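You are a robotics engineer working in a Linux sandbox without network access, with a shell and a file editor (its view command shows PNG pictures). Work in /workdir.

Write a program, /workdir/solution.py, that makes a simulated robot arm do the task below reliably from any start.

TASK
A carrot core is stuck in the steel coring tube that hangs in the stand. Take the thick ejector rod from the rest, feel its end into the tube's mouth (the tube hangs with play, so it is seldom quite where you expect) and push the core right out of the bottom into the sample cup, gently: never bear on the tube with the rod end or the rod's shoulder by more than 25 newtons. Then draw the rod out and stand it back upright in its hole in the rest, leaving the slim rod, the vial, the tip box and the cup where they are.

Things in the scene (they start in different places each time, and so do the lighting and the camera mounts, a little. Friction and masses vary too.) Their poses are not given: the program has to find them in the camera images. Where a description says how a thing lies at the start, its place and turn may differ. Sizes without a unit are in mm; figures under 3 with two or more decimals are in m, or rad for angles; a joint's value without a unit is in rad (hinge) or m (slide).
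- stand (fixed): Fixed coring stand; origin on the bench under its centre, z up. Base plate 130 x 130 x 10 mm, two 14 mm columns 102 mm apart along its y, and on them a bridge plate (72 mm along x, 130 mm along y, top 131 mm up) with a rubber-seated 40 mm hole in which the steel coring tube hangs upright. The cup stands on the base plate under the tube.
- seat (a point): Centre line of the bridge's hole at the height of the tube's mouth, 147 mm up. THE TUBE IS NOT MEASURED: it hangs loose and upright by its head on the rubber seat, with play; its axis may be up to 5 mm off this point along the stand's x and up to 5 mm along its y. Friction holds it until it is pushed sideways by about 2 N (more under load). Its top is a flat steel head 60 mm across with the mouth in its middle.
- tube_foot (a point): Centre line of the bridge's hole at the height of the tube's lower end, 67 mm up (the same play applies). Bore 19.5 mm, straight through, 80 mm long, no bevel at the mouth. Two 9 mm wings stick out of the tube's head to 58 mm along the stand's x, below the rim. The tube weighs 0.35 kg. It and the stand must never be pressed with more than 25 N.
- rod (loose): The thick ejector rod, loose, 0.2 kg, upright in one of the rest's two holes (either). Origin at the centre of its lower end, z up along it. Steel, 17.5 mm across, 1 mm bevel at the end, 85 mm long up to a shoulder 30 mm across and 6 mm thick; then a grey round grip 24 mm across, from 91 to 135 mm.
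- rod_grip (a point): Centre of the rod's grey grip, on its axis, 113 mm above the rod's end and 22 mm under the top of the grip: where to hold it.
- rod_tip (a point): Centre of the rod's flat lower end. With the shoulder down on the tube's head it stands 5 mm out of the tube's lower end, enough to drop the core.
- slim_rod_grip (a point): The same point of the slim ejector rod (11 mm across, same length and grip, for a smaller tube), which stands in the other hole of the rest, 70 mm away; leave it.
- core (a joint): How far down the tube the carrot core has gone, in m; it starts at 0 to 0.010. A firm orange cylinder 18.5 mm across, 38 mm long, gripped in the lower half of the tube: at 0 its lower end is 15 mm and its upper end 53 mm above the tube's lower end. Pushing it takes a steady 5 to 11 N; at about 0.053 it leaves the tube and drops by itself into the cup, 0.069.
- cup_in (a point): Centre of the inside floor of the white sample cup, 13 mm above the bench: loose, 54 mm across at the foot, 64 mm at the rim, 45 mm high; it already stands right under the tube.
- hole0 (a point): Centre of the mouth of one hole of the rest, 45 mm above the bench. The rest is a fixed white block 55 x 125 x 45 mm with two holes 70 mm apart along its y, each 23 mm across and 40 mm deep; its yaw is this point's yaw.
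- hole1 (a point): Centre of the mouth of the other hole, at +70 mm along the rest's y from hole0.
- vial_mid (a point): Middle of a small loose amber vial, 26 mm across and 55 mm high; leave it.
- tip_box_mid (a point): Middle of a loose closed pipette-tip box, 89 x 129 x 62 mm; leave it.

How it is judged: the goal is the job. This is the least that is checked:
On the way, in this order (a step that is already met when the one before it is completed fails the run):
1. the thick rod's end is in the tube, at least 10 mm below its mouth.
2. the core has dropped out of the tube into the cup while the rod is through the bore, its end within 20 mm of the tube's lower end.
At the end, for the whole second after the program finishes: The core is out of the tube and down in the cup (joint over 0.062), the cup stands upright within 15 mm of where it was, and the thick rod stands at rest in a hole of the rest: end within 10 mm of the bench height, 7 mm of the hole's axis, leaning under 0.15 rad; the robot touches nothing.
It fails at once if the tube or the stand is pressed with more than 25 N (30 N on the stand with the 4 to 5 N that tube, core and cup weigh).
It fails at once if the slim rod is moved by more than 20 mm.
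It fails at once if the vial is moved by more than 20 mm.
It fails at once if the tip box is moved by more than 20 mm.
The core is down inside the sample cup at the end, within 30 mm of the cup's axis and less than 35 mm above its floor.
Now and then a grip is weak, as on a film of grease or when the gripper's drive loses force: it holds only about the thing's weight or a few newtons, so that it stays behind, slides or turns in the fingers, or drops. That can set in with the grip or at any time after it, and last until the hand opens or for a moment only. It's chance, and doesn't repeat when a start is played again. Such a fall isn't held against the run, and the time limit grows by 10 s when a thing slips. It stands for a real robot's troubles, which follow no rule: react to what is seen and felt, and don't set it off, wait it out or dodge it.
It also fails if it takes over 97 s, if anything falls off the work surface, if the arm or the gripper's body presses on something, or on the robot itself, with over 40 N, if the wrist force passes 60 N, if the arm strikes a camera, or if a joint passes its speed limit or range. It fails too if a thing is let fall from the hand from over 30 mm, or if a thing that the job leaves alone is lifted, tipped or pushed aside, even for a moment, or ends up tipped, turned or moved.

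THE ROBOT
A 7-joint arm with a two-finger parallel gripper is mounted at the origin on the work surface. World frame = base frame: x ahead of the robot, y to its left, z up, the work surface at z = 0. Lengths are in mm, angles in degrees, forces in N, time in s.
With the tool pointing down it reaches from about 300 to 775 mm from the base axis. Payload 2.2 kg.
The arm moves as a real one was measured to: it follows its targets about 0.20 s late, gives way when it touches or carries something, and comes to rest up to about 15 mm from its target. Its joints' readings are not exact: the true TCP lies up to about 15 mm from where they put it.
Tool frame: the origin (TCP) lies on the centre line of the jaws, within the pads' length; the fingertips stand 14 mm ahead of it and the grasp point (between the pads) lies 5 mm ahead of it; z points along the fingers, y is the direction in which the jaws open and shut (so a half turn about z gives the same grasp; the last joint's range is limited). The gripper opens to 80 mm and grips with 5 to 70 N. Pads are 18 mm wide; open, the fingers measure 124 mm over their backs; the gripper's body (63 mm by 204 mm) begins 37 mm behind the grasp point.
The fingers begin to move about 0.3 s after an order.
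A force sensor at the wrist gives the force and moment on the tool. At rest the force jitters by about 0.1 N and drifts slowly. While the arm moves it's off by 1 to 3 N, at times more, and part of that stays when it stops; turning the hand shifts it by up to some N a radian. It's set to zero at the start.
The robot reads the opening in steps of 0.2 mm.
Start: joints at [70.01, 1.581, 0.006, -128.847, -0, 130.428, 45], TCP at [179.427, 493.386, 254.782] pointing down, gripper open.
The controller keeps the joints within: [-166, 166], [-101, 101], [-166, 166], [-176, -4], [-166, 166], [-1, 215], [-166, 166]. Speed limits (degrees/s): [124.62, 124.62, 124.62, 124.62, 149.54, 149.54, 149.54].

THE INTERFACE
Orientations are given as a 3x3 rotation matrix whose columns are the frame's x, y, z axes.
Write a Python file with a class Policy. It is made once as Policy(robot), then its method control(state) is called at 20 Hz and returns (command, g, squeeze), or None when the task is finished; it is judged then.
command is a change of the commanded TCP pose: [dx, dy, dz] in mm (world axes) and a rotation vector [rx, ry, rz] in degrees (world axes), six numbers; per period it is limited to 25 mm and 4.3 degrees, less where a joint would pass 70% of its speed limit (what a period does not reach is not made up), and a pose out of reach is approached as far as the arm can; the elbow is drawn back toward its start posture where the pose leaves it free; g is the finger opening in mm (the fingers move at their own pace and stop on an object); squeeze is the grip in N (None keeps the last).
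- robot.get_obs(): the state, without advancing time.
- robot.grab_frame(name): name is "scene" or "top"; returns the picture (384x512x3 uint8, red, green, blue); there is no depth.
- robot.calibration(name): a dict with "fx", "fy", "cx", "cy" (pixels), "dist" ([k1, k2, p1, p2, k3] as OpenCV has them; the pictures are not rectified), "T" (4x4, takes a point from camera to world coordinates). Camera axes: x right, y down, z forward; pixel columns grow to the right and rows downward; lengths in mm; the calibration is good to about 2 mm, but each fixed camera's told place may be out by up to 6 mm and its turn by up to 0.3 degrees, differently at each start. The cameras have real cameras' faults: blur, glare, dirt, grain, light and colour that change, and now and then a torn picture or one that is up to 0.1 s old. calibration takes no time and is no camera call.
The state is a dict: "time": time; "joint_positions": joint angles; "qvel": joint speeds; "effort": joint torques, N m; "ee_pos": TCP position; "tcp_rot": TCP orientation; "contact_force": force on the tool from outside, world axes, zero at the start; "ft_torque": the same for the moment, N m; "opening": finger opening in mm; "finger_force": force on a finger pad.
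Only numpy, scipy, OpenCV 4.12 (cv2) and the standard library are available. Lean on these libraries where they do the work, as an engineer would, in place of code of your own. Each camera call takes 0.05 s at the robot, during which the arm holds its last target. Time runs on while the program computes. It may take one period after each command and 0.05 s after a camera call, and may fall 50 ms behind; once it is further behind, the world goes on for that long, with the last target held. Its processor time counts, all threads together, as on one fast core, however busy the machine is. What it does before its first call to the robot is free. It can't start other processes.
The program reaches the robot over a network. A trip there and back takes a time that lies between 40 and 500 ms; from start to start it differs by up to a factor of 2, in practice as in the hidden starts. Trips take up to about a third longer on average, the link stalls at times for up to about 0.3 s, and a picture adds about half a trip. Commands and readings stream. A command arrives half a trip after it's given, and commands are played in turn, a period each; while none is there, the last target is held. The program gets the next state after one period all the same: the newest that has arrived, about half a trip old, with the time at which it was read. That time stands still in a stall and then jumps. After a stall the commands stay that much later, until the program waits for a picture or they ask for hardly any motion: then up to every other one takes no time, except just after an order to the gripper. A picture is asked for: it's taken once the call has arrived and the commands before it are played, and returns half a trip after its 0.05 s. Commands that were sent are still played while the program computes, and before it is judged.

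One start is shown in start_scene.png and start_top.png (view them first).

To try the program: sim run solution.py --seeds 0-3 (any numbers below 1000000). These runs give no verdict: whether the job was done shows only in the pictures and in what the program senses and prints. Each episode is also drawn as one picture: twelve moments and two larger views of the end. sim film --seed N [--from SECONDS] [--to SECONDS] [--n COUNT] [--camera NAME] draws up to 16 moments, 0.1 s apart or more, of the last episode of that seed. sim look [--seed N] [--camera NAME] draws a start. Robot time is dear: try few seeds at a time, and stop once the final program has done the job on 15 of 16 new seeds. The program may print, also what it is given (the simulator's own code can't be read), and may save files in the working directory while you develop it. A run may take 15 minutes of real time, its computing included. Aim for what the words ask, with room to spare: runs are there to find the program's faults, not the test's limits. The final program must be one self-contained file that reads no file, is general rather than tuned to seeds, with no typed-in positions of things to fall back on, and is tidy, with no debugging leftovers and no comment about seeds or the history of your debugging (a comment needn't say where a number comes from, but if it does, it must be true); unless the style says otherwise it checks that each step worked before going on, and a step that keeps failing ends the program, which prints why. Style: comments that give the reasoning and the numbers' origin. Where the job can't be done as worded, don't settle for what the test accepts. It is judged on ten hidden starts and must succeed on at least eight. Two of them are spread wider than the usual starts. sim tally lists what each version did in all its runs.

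View /workdir/start_scene.png

View /workdir/start_top.png

```bash
cd /workdir; ls -la; sim --help; sim run --help; sim look --help; sim film --help; nproc; python3 -V
```

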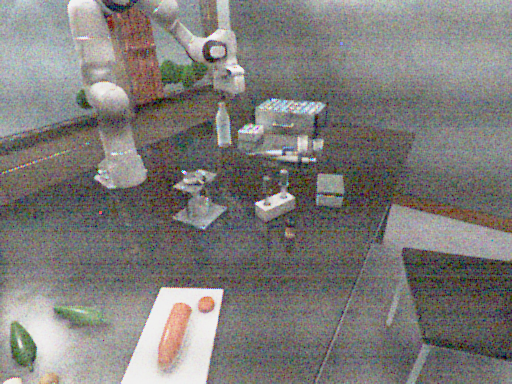

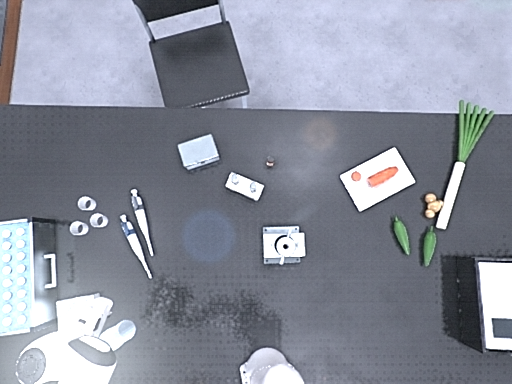

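```text
total 700
drwxr-xr-x  3 agent agent   4096 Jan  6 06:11 .
drwxr-xr-x 23 root  root    4096 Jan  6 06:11 ..
drwxr-xr-x  2 agent agent   4096 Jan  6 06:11 pics
-rw-r--r--  1 agent agent 425958 Jan  1  1970 start_scene.png
-rw-r--r--  1 agent agent 274639 Jan  1  1970 start_top.png
usage: sim [-h] {run,look,film,tally} ...

positional arguments:
  {run,look,film,tally}

options:
  -h, --help            show this help message and exit
usage: sim run [-h] [--seeds SEEDS] [--film] program

positional arguments:
  program

options:
  -h, --help     show this help message and exit
  --seeds SEEDS
  --film
usage: sim look [-h] [--seed SEED] [--camera CAMERA]

options:
  -h, --help       show this help message and exit
  --seed SEED
  --camera CAMERA
usage: sim film [-h] [--seed SEED] [--from START] [--to STOP] [--n N]
                [--camera CAMERA]

options:
  -h, --help       show this help message and exit
  --seed SEED
  --from START
  --to STOP
  --n N
  --camera CAMERA
4
Python 3.13.15
```

```bash
cd /workdir; ls pics; sim look --seed 1; sim look --seed 2 --camera top; ls pics; python3 -c "import cv2,scipy,numpy;print(cv2.__version__,scipy.__version__,numpy.__version__)"; python3 -c "import matplotlib"; pip list 2>/dev/null
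```

```text
picture: /workdir/pics/look_1.png
picture: /workdir/pics/look_2.png
look_1.png
look_2.png
4.12.0 1.16.1 2.3.5
Traceback (most recent call last):
  File "<string>", line 1, in <module>
    import matplotlib
ModuleNotFoundError: No module named 'matplotlib'
```

View /workdir/pics/look_1.png

View /workdir/pics/look_2.png

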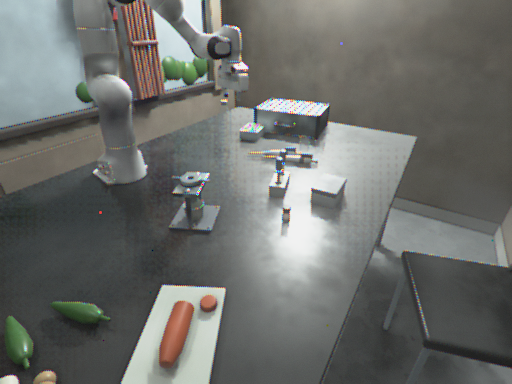

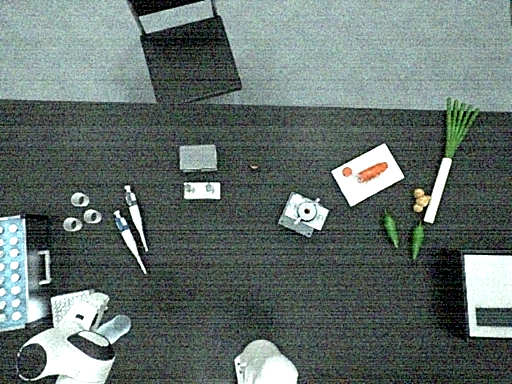

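```bash
cd /workdir; mkdir -p data dev; cat > dev/cap.py <<'E'
import numpy as np, pickle, time, os
class Policy:
    def __init__(s, robot):
        s.r=robot; s.n=0
    def control(s, st):
        r=s.r
        if s.n==0:
            d={'cal':{n:r.calibration(n) for n in('scene','top')},'st':st,'scene':[],'top':[]}
            ts=[]
            for i in range(6):
                for n in('top','scene'):
                    d[n].append(r.grab_frame(n)); ts.append(round(r.get_obs()['time'],2))
            print(ts)
            k=len([f for f in os.listdir('/workdir/data') if f.startswith('cap')])
            name='/workdir/data/cap_%08d.pkl'%(abs(hash(float(np.array(d['cal']['top']['T'])[0,3])))%10**8)
            pickle.dump(d,open(name,'wb')); print(name)
            if k==0: print(st, d['cal'])
        s.n+=1
        if s.n>3: return None
        return [0]*6,80,None
E
time sim run dev/cap.py --seeds 0-3; ls data pics
```

```text
seed 0: ran (3.26 s)
  peaks (forces smoothed over 0.04 s; joint_speed as a share of its limit): {'wrist_N': 0.04, 'joint_speed': 0.0}
  printed:
    [0.12, 0.25, 0.44, 0.59, 0.72, 0.87, 1.02, 1.18, 1.32, 1.47, 1.62, 1.75]
    /workdir/data/cap_71045055.pkl
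seed 1: ran (3.52 s)
  peaks (forces smoothed over 0.04 s; joint_speed as a share of its limit): {'wrist_N': 0.03, 'joint_speed': 0.0}
  printed:
    [0.12, 0.31, 0.49, 0.65, 0.82, 1.01, 1.17, 1.32, 1.47, 1.65, 1.81, 1.97]
    /workdir/data/cap_51476141.pkl
seed 2: ran (3.84 s)
  peaks (forces smoothed over 0.04 s; joint_speed as a share of its limit): {'wrist_N': 0.04, 'joint_speed': 0.0}
  printed:
    [0.23, 0.42, 0.62, 0.78, 0.97, 1.16, 1.35, 1.53, 1.7, 1.9, 2.08, 2.27]
    /workdir/data/cap_55451064.pkl
    {'time': 0.0, 'joint_positions': array([ 7.00104176e+01,  1.58754456e+00,  6.11055916e-03, -1.28873187e+02,
           -3.81375596e-04,  1.30420020e+02,  4.50002194e+01]), 'qvel': array([ 0.07165652,  0.05345343,  0.07531899, -0.07774798,  0.06056064,
            0.04500529,  0.02200928]), 'effort': array([-4.36693530e-03, -2.91853672e+01,  2.56749943e-02,  2.08492974e+01,
            4.75787140e-01,  2.26842280e+00,  2.30873804e-03]), 'ee_pos': array([179.34349059, 493.18348669, 254.51295191]), 'tcp_rot': array([[ 3.41749635e-01,  9.39791003e-01, -2.40843427e-04],
           [ 9.39790765e-01, -3.41749720e-01, -6.68488623e-04],
           [-7.10547767e-04,  2.11331426e-06, -9.99999748e-01]]), 'contact_force': array([0., 0., 0.]), 'ft_torque': array([ 0.000724  ,  0.00377716, -0.00205719]), 'finger_force': 0.0, 'opening': 80.524} {'scene': {'fx': 293.384, 'fy': 293.432, 'cx': 256.524, 'cy': 185.292, 'dist': array([-3.283e-02,  3.659e-02, -2.300e-04,  3.000e-05, -1.260e-02]), 'T': array([[ 8.41037827e-01,  2.67939094e-01, -4.69961718e-01,
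             1.01139006e+03],
           [ 5.40465876e-01, -4.53892312e-01,  7.08433769e-01,
            -5.98608279e+02],
           [-2.34949085e-02, -8.49817869e-01, -5.26552541e-01,
             5.65790901e+02],
           [ 0.00000000e+00,  0.00000000e+00,  0.00000000e+00,
             1.00000000e+00]])}, 'top': {'fx': 338.62399999999997, 'fy': 338.62399999999997, 'cx': 255.5, 'cy': 191.5, 'dist': array([-0.05,  0.06,  0.  ,  0.  ,  0.  ]), 'T': array([[ 1.20759714e-02, -9.91098567e-01,  1.32581299e-01,
             4.40576452e+02],
           [-9.99567429e-01, -1.55209316e-02, -2.49810904e-02,
             5.91652276e+01],
           [ 2.68165082e-02, -1.32222277e-01, -9.90857277e-01,
             1.26959964e+03],
           [ 0.00000000e+00,  0.00000000e+00,  0.00000000e+00,
             1.00000000e+00]])}}
seed 3: ran (3.63 s)
  peaks (forces smoothed over 0.04 s; joint_speed as a share of its limit): {'wrist_N': 0.03, 'joint_speed': 0.0}
  printed:
    [0.13, 0.32, 0.49, 0.66, 0.82, 1.01, 1.21, 1.38, 1.57, 1.73, 1.89, 2.08]
    /workdir/data/cap_71893190.pkl
seed 0 drawn, picture: /workdir/pics/film_4_0.png
seed 1 drawn, picture: /workdir/pics/film_4_1.png
seed 2 drawn, picture: /workdir/pics/film_4_2.png
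seed 3 drawn, picture: /workdir/pics/film_4_3.png
4 run
data:
cap_51476141.pkl
cap_55451064.pkl
cap_71045055.pkl
cap_71893190.pkl

pics:
film_4_0.png
film_4_1.png
film_4_2.png
film_4_3.png
look_1.png
look_2.png

real	0m25.981s
user	0m0.051s
sys	0m0.023s
```

```bash
cd /workdir; sed -i '/if k==0/d' dev/cap.py; sim run dev/cap.py --seeds 4-15 | grep -E "seed [0-9]+:|cap_|\[0" ; cat > dev/view.py <<'E'
import numpy as np,cv2,pickle,glob
def proj(c,P):
    T=np.linalg.inv(c['T']);K=np.array([[c['fx'],0,c['cx']],[0,c['fy'],c['cy']],[0,0,1]])
    return cv2.projectPoints(np.array(P,float).reshape(-1,3),cv2.Rodrigues(T[:3,:3])[0],T[:3,3],K,np.array(c['dist']))[0].reshape(-1,2)
fs=sorted(glob.glob('data/cap_*.pkl'))
for n,(x0,x1,y0,y1) in {'top':(150,350,120,290),'scene':(150,370,130,270)}.items():
  for part in range(2):
    tiles=[]
    for f in fs[part*8:part*8+8]:
        d=pickle.load(open(f,'rb'))
        im=np.mean(d[n],0).astype(np.uint8)[y0:y1,x0:x1,::-1]
        im=cv2.resize(im,None,fx=2.5,fy=2.5,interpolation=cv2.INTER_CUBIC)
        cv2.putText(im,f[9:13],(2,12),0,.5,(0,255,255));tiles.append(im)
    cv2.imwrite(f'pics/m_{n}{part}.png',np.vstack([np.hstack(tiles[:4]),np.hstack(tiles[4:])]))
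for f in fs:
    d=pickle.load(open(f,'rb'));print(f,[ (np.round(d['cal'][n]['T'][:3,3]),round(d['cal'][n]['fx'])) for n in('top','scene')])
E
python3 dev/view.py
```

```text
seed 4: ran (3.28 s)
    [0.12, 0.24, 0.4, 0.53, 0.67, 0.82, 0.97, 1.12, 1.26, 1.48, 1.62, 1.77]
    /workdir/data/cap_69282991.pkl
seed 5: ran (3.99 s)
    [0.12, 0.49, 0.68, 0.85, 1.06, 1.24, 1.43, 1.62, 1.8, 1.98, 2.17, 2.43]
    /workdir/data/cap_34963897.pkl
seed 6: ran (3.38 s)
    [0.12, 0.27, 0.4, 0.54, 0.69, 0.82, 0.95, 1.29, 1.43, 1.57, 1.7, 1.87]
    /workdir/data/cap_16081363.pkl
seed 7: ran (3.55 s)
    [0.12, 0.29, 0.43, 0.6, 0.77, 0.93, 1.08, 1.27, 1.53, 1.69, 1.86, 2.02]
    /workdir/data/cap_61831084.pkl
seed 8: ran (3.6 s)
    [0.15, 0.33, 0.49, 0.68, 0.86, 1.02, 1.19, 1.35, 1.53, 1.7, 1.88, 2.05]
    /workdir/data/cap_79785164.pkl
seed 9: ran (3.84 s)
    [0.14, 0.34, 0.53, 0.72, 0.93, 1.13, 1.33, 1.51, 1.71, 1.92, 2.09, 2.28]
    /workdir/data/cap_54660024.pkl
seed 10: ran (3.69 s)
    [0.13, 0.32, 0.5, 0.68, 0.85, 1.08, 1.24, 1.44, 1.61, 1.78, 1.98, 2.16]
    /workdir/data/cap_32813011.pkl
seed 11: ran (3.22 s)
    [0.12, 0.26, 0.38, 0.54, 0.68, 0.83, 0.97, 1.11, 1.26, 1.4, 1.56, 1.69]
    /workdir/data/cap_42616245.pkl
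seed 12: ran (3.23 s)
    [0.11, 0.26, 0.4, 0.54, 0.68, 0.81, 0.95, 1.1, 1.26, 1.4, 1.54, 1.68]
    /workdir/data/cap_25246144.pkl
seed 13: ran (3.43 s)
    [0.11, 0.27, 0.43, 0.61, 0.77, 0.92, 1.07, 1.25, 1.42, 1.58, 1.74, 1.9]
    /workdir/data/cap_48918481.pkl
seed 14: ran (3.13 s)
    [0.12, 0.25, 0.38, 0.5, 0.64, 0.78, 0.9, 1.04, 1.2, 1.34, 1.48, 1.61]
    /workdir/data/cap_84910797.pkl
seed 15: ran (3.43 s)
    [0.14, 0.29, 0.45, 0.61, 0.78, 0.94, 1.09, 1.25, 1.42, 1.56, 1.73, 1.89]
    /workdir/data/cap_66516405.pkl
data/cap_16081363.pkl [(array([ 468.,   28., 1255.]), 339), (array([ 995., -614.,  574.]), 293)]
data/cap_25246144.pkl [(array([ 449.,   51., 1254.]), 339), (array([ 999., -601.,  577.]), 293)]
data/cap_32813011.pkl [(array([ 467.,   35., 1271.]), 339), (array([ 996., -601.,  565.]), 293)]
data/cap_34963897.pkl [(array([ 441.,   54., 1252.]), 339), (array([ 999., -619.,  568.]), 293)]
data/cap_42616245.pkl [(array([ 437.,   35., 1273.]), 339), (array([ 987., -590.,  566.]), 293)]
data/cap_48918481.pkl [(array([ 465.,   40., 1268.]), 339), (array([1018., -607.,  569.]), 293)]
data/cap_51476141.pkl [(array([ 429.,   43., 1263.]), 339), (array([ 996., -630.,  544.]), 293)]
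data/cap_54660024.pkl [(array([ 441.,   42., 1267.]), 339), (array([1000., -599.,  554.]), 293)]
data/cap_55451064.pkl [(array([ 441.,   59., 1270.]), 339), (array([1011., -599.,  566.]), 293)]
data/cap_61831084.pkl [(array([ 428.,   34., 1245.]), 339), (array([ 985., -622.,  543.]), 293)]
data/cap_66516405.pkl [(array([ 438.,   47., 1267.]), 339), (array([ 995., -631.,  552.]), 293)]
data/cap_69282991.pkl [(array([ 432.,   30., 1264.]), 339), (array([1008., -590.,  568.]), 293)]
data/cap_71045055.pkl [(array([ 448.,   32., 1241.]), 339), (array([ 993., -606.,  581.]), 293)]
data/cap_71893190.pkl [(array([ 455.,   43., 1268.]), 339), (array([1011., -615.,  568.]), 293)]
data/cap_79785164.pkl [(array([ 461.,   51., 1259.]), 339), (array([1025., -608.,  542.]), 293)]
data/cap_84910797.pkl [(array([ 461.,   43., 1260.]), 339), (array([1011., -616.,  560.]), 293)]
```

View /workdir/pics/m_top0.png

View /workdir/pics/m_top1.png

View /workdir/pics/m_scene0.png

View /workdir/pics/m_scene1.png

View /workdir/pics/film_4_0.png

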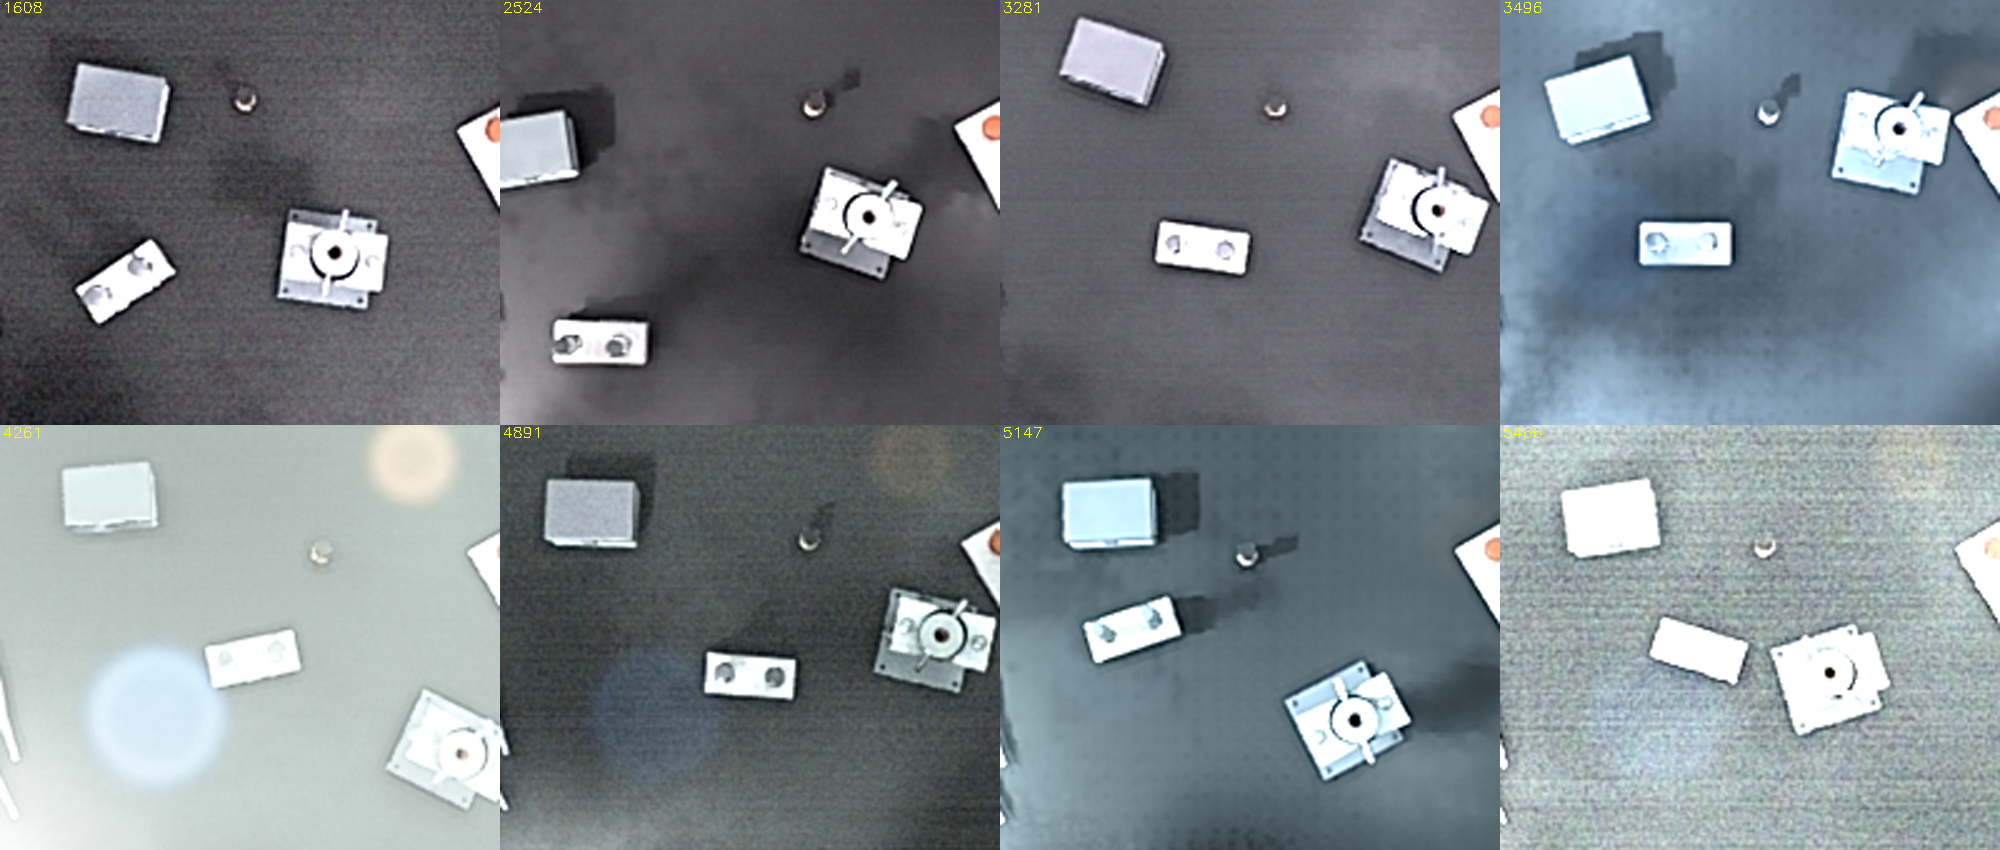

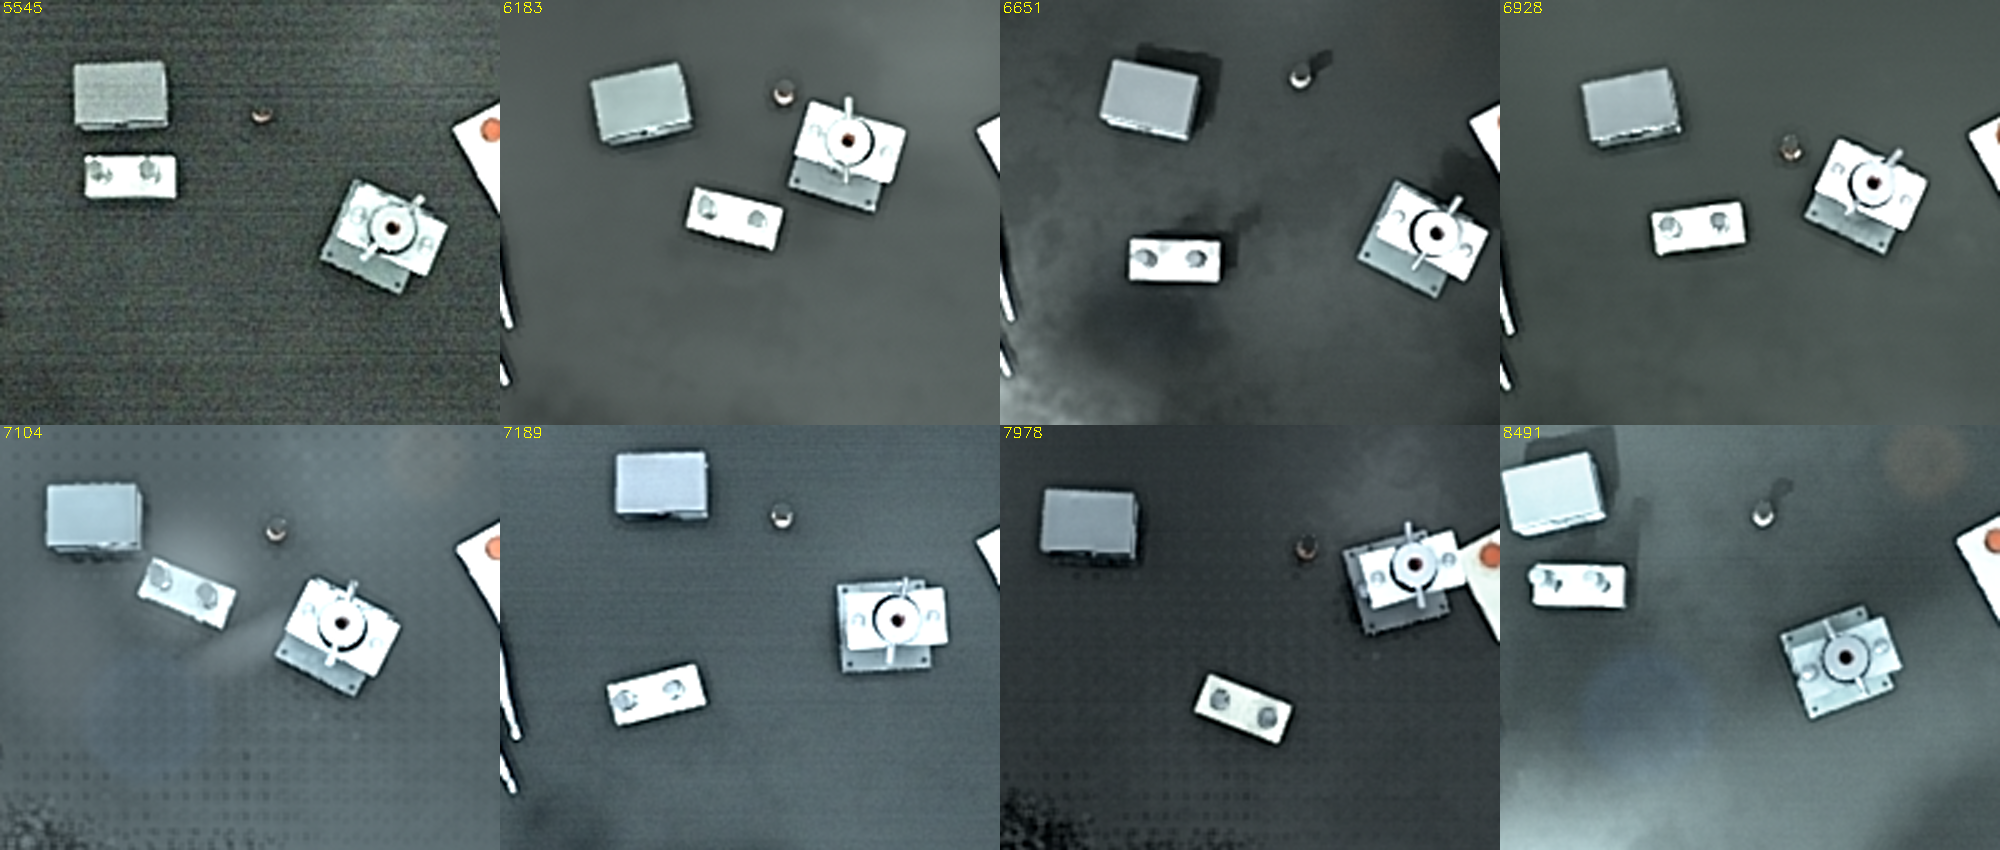

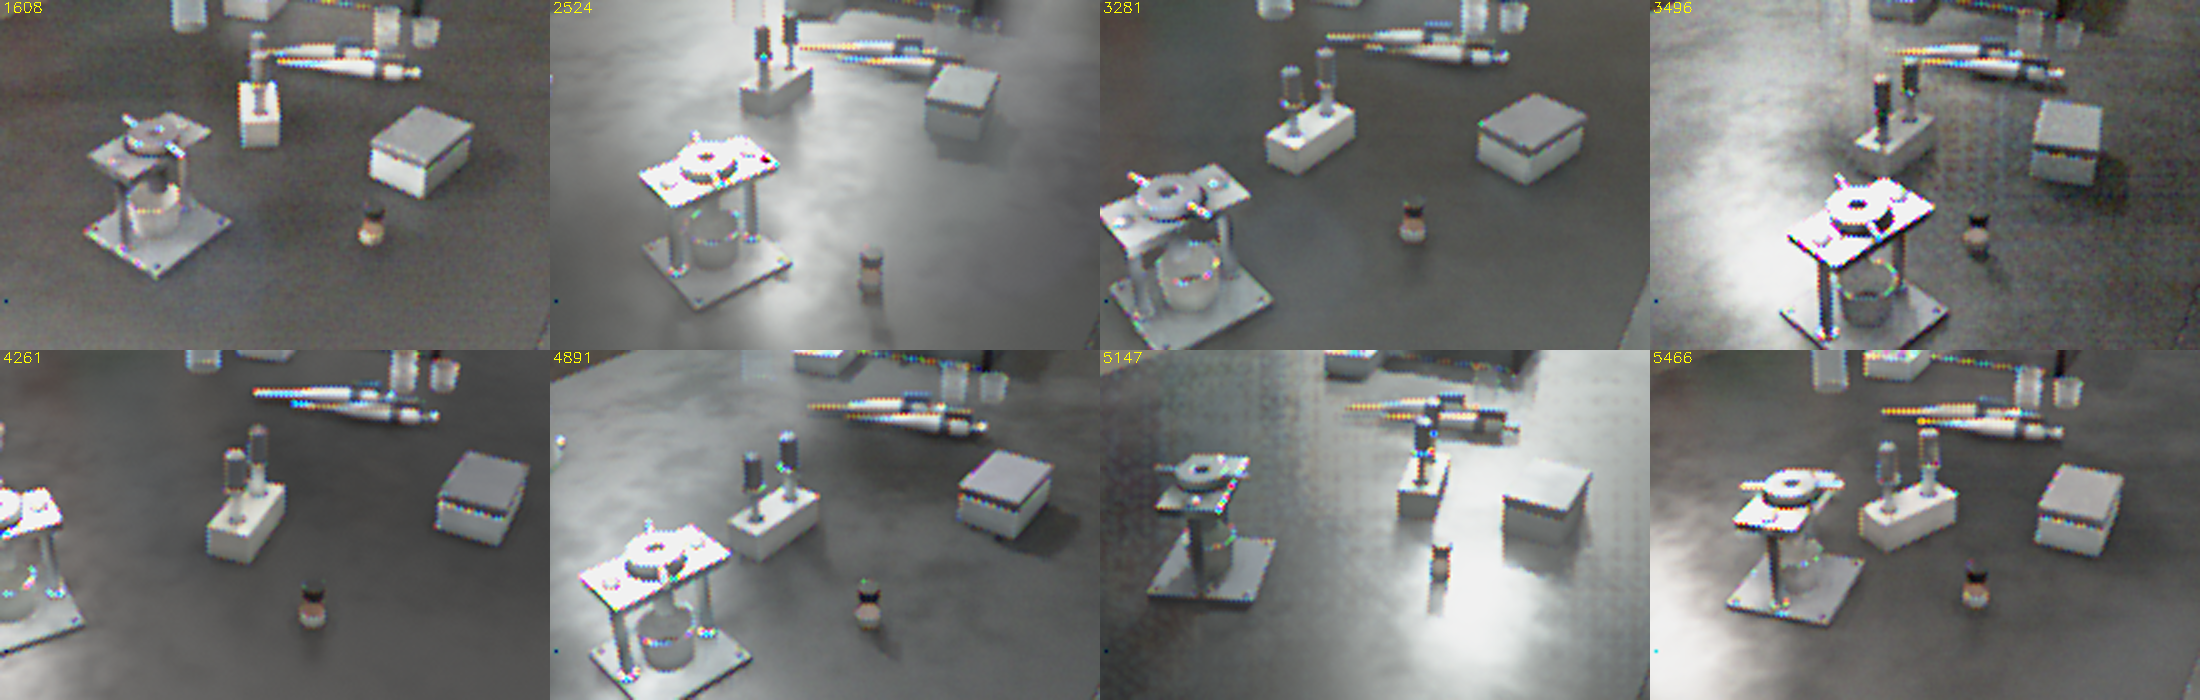

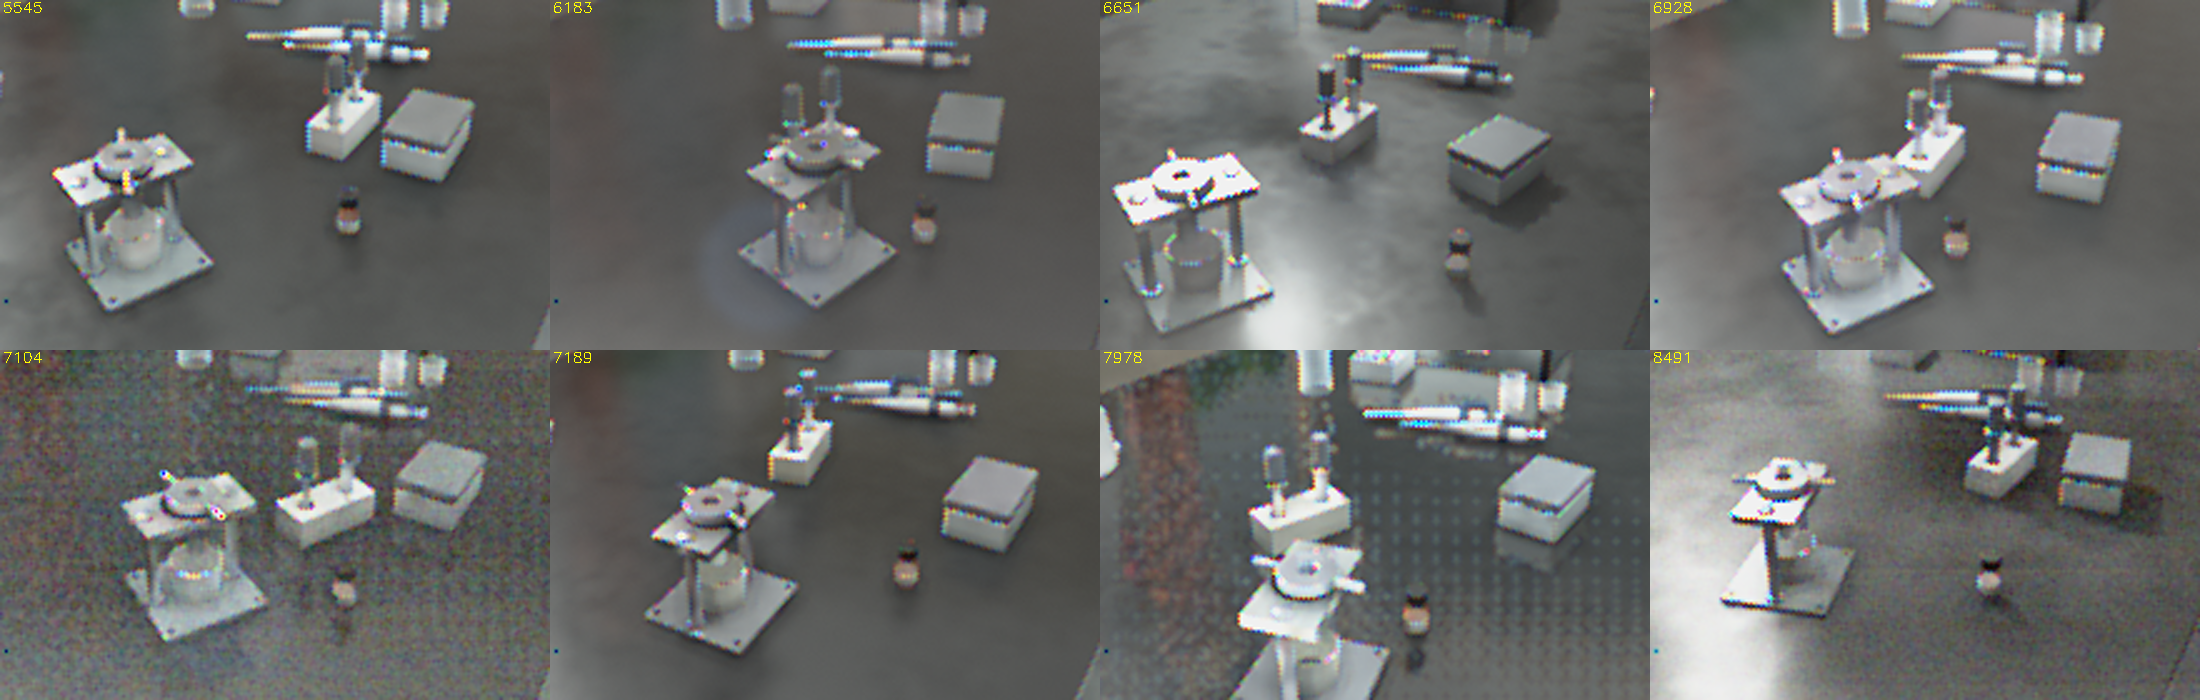

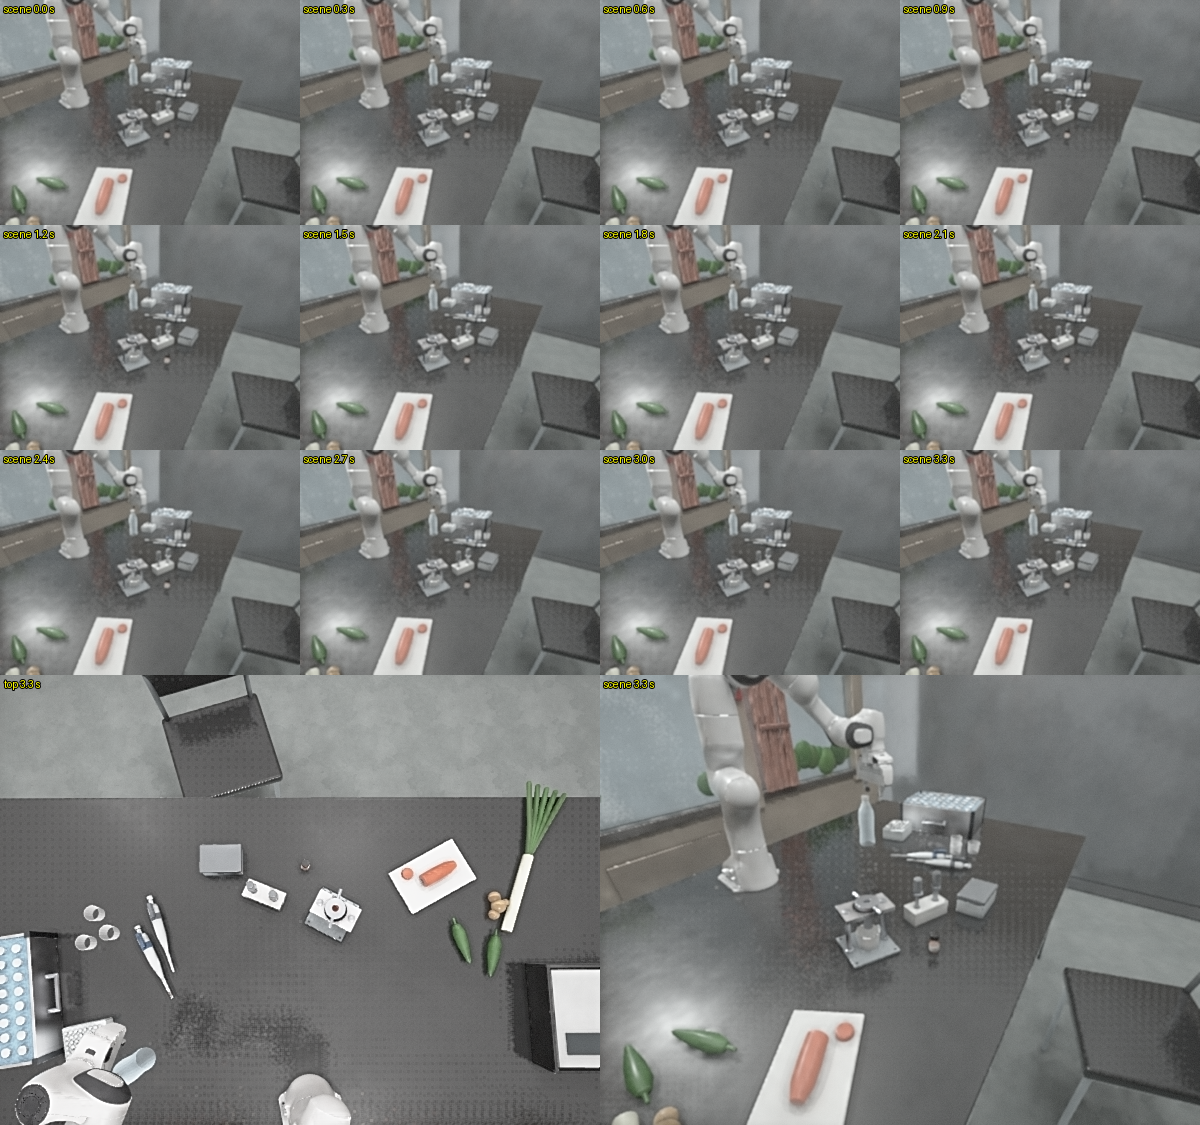

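```bash
cd /workdir; cat > dev/per0.py <<'E'
import numpy as np,cv2,pickle,glob,time
from scipy import ndimage as ndi, optimize as opt
class Cam:
    def __init__(s,c):
        s.K=np.array([[c['fx'],0,c['cx']],[0,c['fy'],c['cy']],[0,0,1.]]);s.d=np.array(c['dist'],float)
        s.T=np.array(c['T'],float);s.R=s.T[:3,:3];s.p=s.T[:3,3]
    def proj(s,P):
        P=np.asarray(P,float);q=(P-s.p)@s.R;x=q[...,0]/q[...,2];y=q[...,1]/q[...,2];r=x*x+y*y
        k1,k2,p1,p2,k3=s.d;f=1+r*(k1+r*(k2+r*k3))
        return np.stack([s.K[0,0]*(x*f+2*p1*x*y+p2*(r+2*x*x))+s.K[0,2],s.K[1,1]*(y*f+p1*(r+2*y*y)+2*p2*x*y)+s.K[1,2]],-1)
    def sample(s,im,P,inter=cv2.INTER_CUBIC):
        uv=s.proj(P).astype(np.float32);return cv2.remap(im,uv[...,0],uv[...,1],inter,borderMode=cv2.BORDER_REPLICATE)
def gray(fr): return np.mean(fr,0).astype(np.float32)@np.array([.299,.587,.114],np.float32)
def plane(z,step=3):
    x,y=np.meshgrid(np.arange(280,800,step),np.arange(-420,420,step),indexing='ij');return np.stack([x,y,x*0+z],-1)
def find_rest(c,g):
    P=plane(45);im=c.sample(g,P);gx=cv2.Sobel(im,-1,0,1);gy=cv2.Sobel(im,-1,1,0);best=(-1,)
    for a in np.radians(np.arange(-90,90,5)):
        ex=np.array([np.cos(a),np.sin(a)]);ey=np.array([-ex[1],ex[0]]);sc=[]
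        for n,t,h,l in((ex,ey,27.5,62.5),(ey,ex,62.5,27.5)):
            G=gx*n[0]+gy*n[1]
            for sg in(1,-1):
                k=np.zeros((51,51),np.float32)
                for u in np.linspace(-l,l,40)*.9:
                    q=np.round((sg*n*h+t*u)/3).astype(int)+25;k[q[0],q[1]]+=1/40
                sc.append(cv2.filter2D(np.sqrt(np.maximum(-sg*G,0)),-1,k))
        s=np.min(sc,0)+np.mean(sc,0);i=np.unravel_index(s.argmax(),s.shape)
        if s[i]>best[0]:best=(s[i],P[i][:2],a)
    return best
if __name__=='__main__':
  tiles=[]
  for f in sorted(glob.glob('data/cap_*.pkl')):
    d=pickle.load(open(f,'rb'));C={n:Cam(d['cal'][n]) for n in('top','scene')};t=time.time()
    b=find_rest(C['top'],gray(d['top']));print(f,b,time.time()-t)
    col=[]
    for n in('top','scene'):
        u,v=C[n].proj([*b[1],60]).round().astype(int);im=gray(d[n])[v-27:v+27,u-25:u+25];im=(im-im.min())/np.ptp(im)*255
        col.append(cv2.resize(im,None,fx=5,fy=5,interpolation=cv2.INTER_CUBIC).clip(0,255).astype(np.uint8))
    t=np.vstack(col);cv2.putText(t,f[9:13],(2,12),0,.5,255);tiles.append(t)
  cv2.imwrite('pics/z.png',np.vstack([np.hstack(tiles[:8]),np.hstack(tiles[8:])]))
E
python3 dev/per0.py
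```

View /workdir/pics/z.png

```text
data/cap_16081363.pkl (np.float64(41.46590611229648), array([457, 225]), np.float64(0.6108652381980153)) 0.8051004409790039
data/cap_25246144.pkl (np.float64(35.040910481997), array([367, 267]), np.float64(0.0)) 0.7836275100708008
data/cap_32813011.pkl (np.float64(38.930406005004045), array([478, 117]), np.float64(-0.08726646259971647)) 0.7791998386383057
data/cap_34963897.pkl (np.float64(40.88822814388199), array([502, 147]), np.float64(0.0)) 0.8445606231689453
data/cap_42616245.pkl (np.float64(24.396833967489087), array([520,  69]), np.float64(0.17453292519943295)) 1.0720150470733643
data/cap_48918481.pkl (np.float64(47.378396577511126), array([499,  66]), np.float64(-0.08726646259971647)) 1.076815128326416
data/cap_51476141.pkl (np.float64(32.75358300482167), array([565, 234]), np.float64(0.3490658503988659)) 1.0623054504394531
data/cap_54660024.pkl (np.float64(24.180225066266303), array([547, 135]), np.float64(-0.3490658503988659)) 0.8351209163665771
data/cap_55451064.pkl (np.float64(38.93386983983433), array([607, 225]), np.float64(0.0)) 0.7668511867523193
data/cap_61831084.pkl (np.float64(43.08653462818917), array([544,  96]), np.float64(-0.17453292519943295)) 0.7911336421966553
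data/cap_66516405.pkl (np.float64(50.23443527534792), array([469, 183]), np.float64(0.0)) 0.8002834320068359
data/cap_69282991.pkl (np.float64(45.1066687506066), array([535, 147]), np.float64(0.17453292519943295)) 0.7920827865600586
data/cap_71045055.pkl (np.float64(34.71140280241049), array([622, 141]), np.float64(-0.3490658503988659)) 0.8038699626922607
data/cap_71893190.pkl (np.float64(34.12796763161081), array([448, 210]), np.float64(0.2617993877991494)) 0.8012399673461914
data/cap_79785164.pkl (np.float64(52.849678404534885), array([448,  45]), np.float64(-0.3490658503988659)) 0.7794895172119141
data/cap_84910797.pkl (np.float64(34.06191784616772), array([601, 303]), np.float64(0.0)) 0.7592380046844482
```

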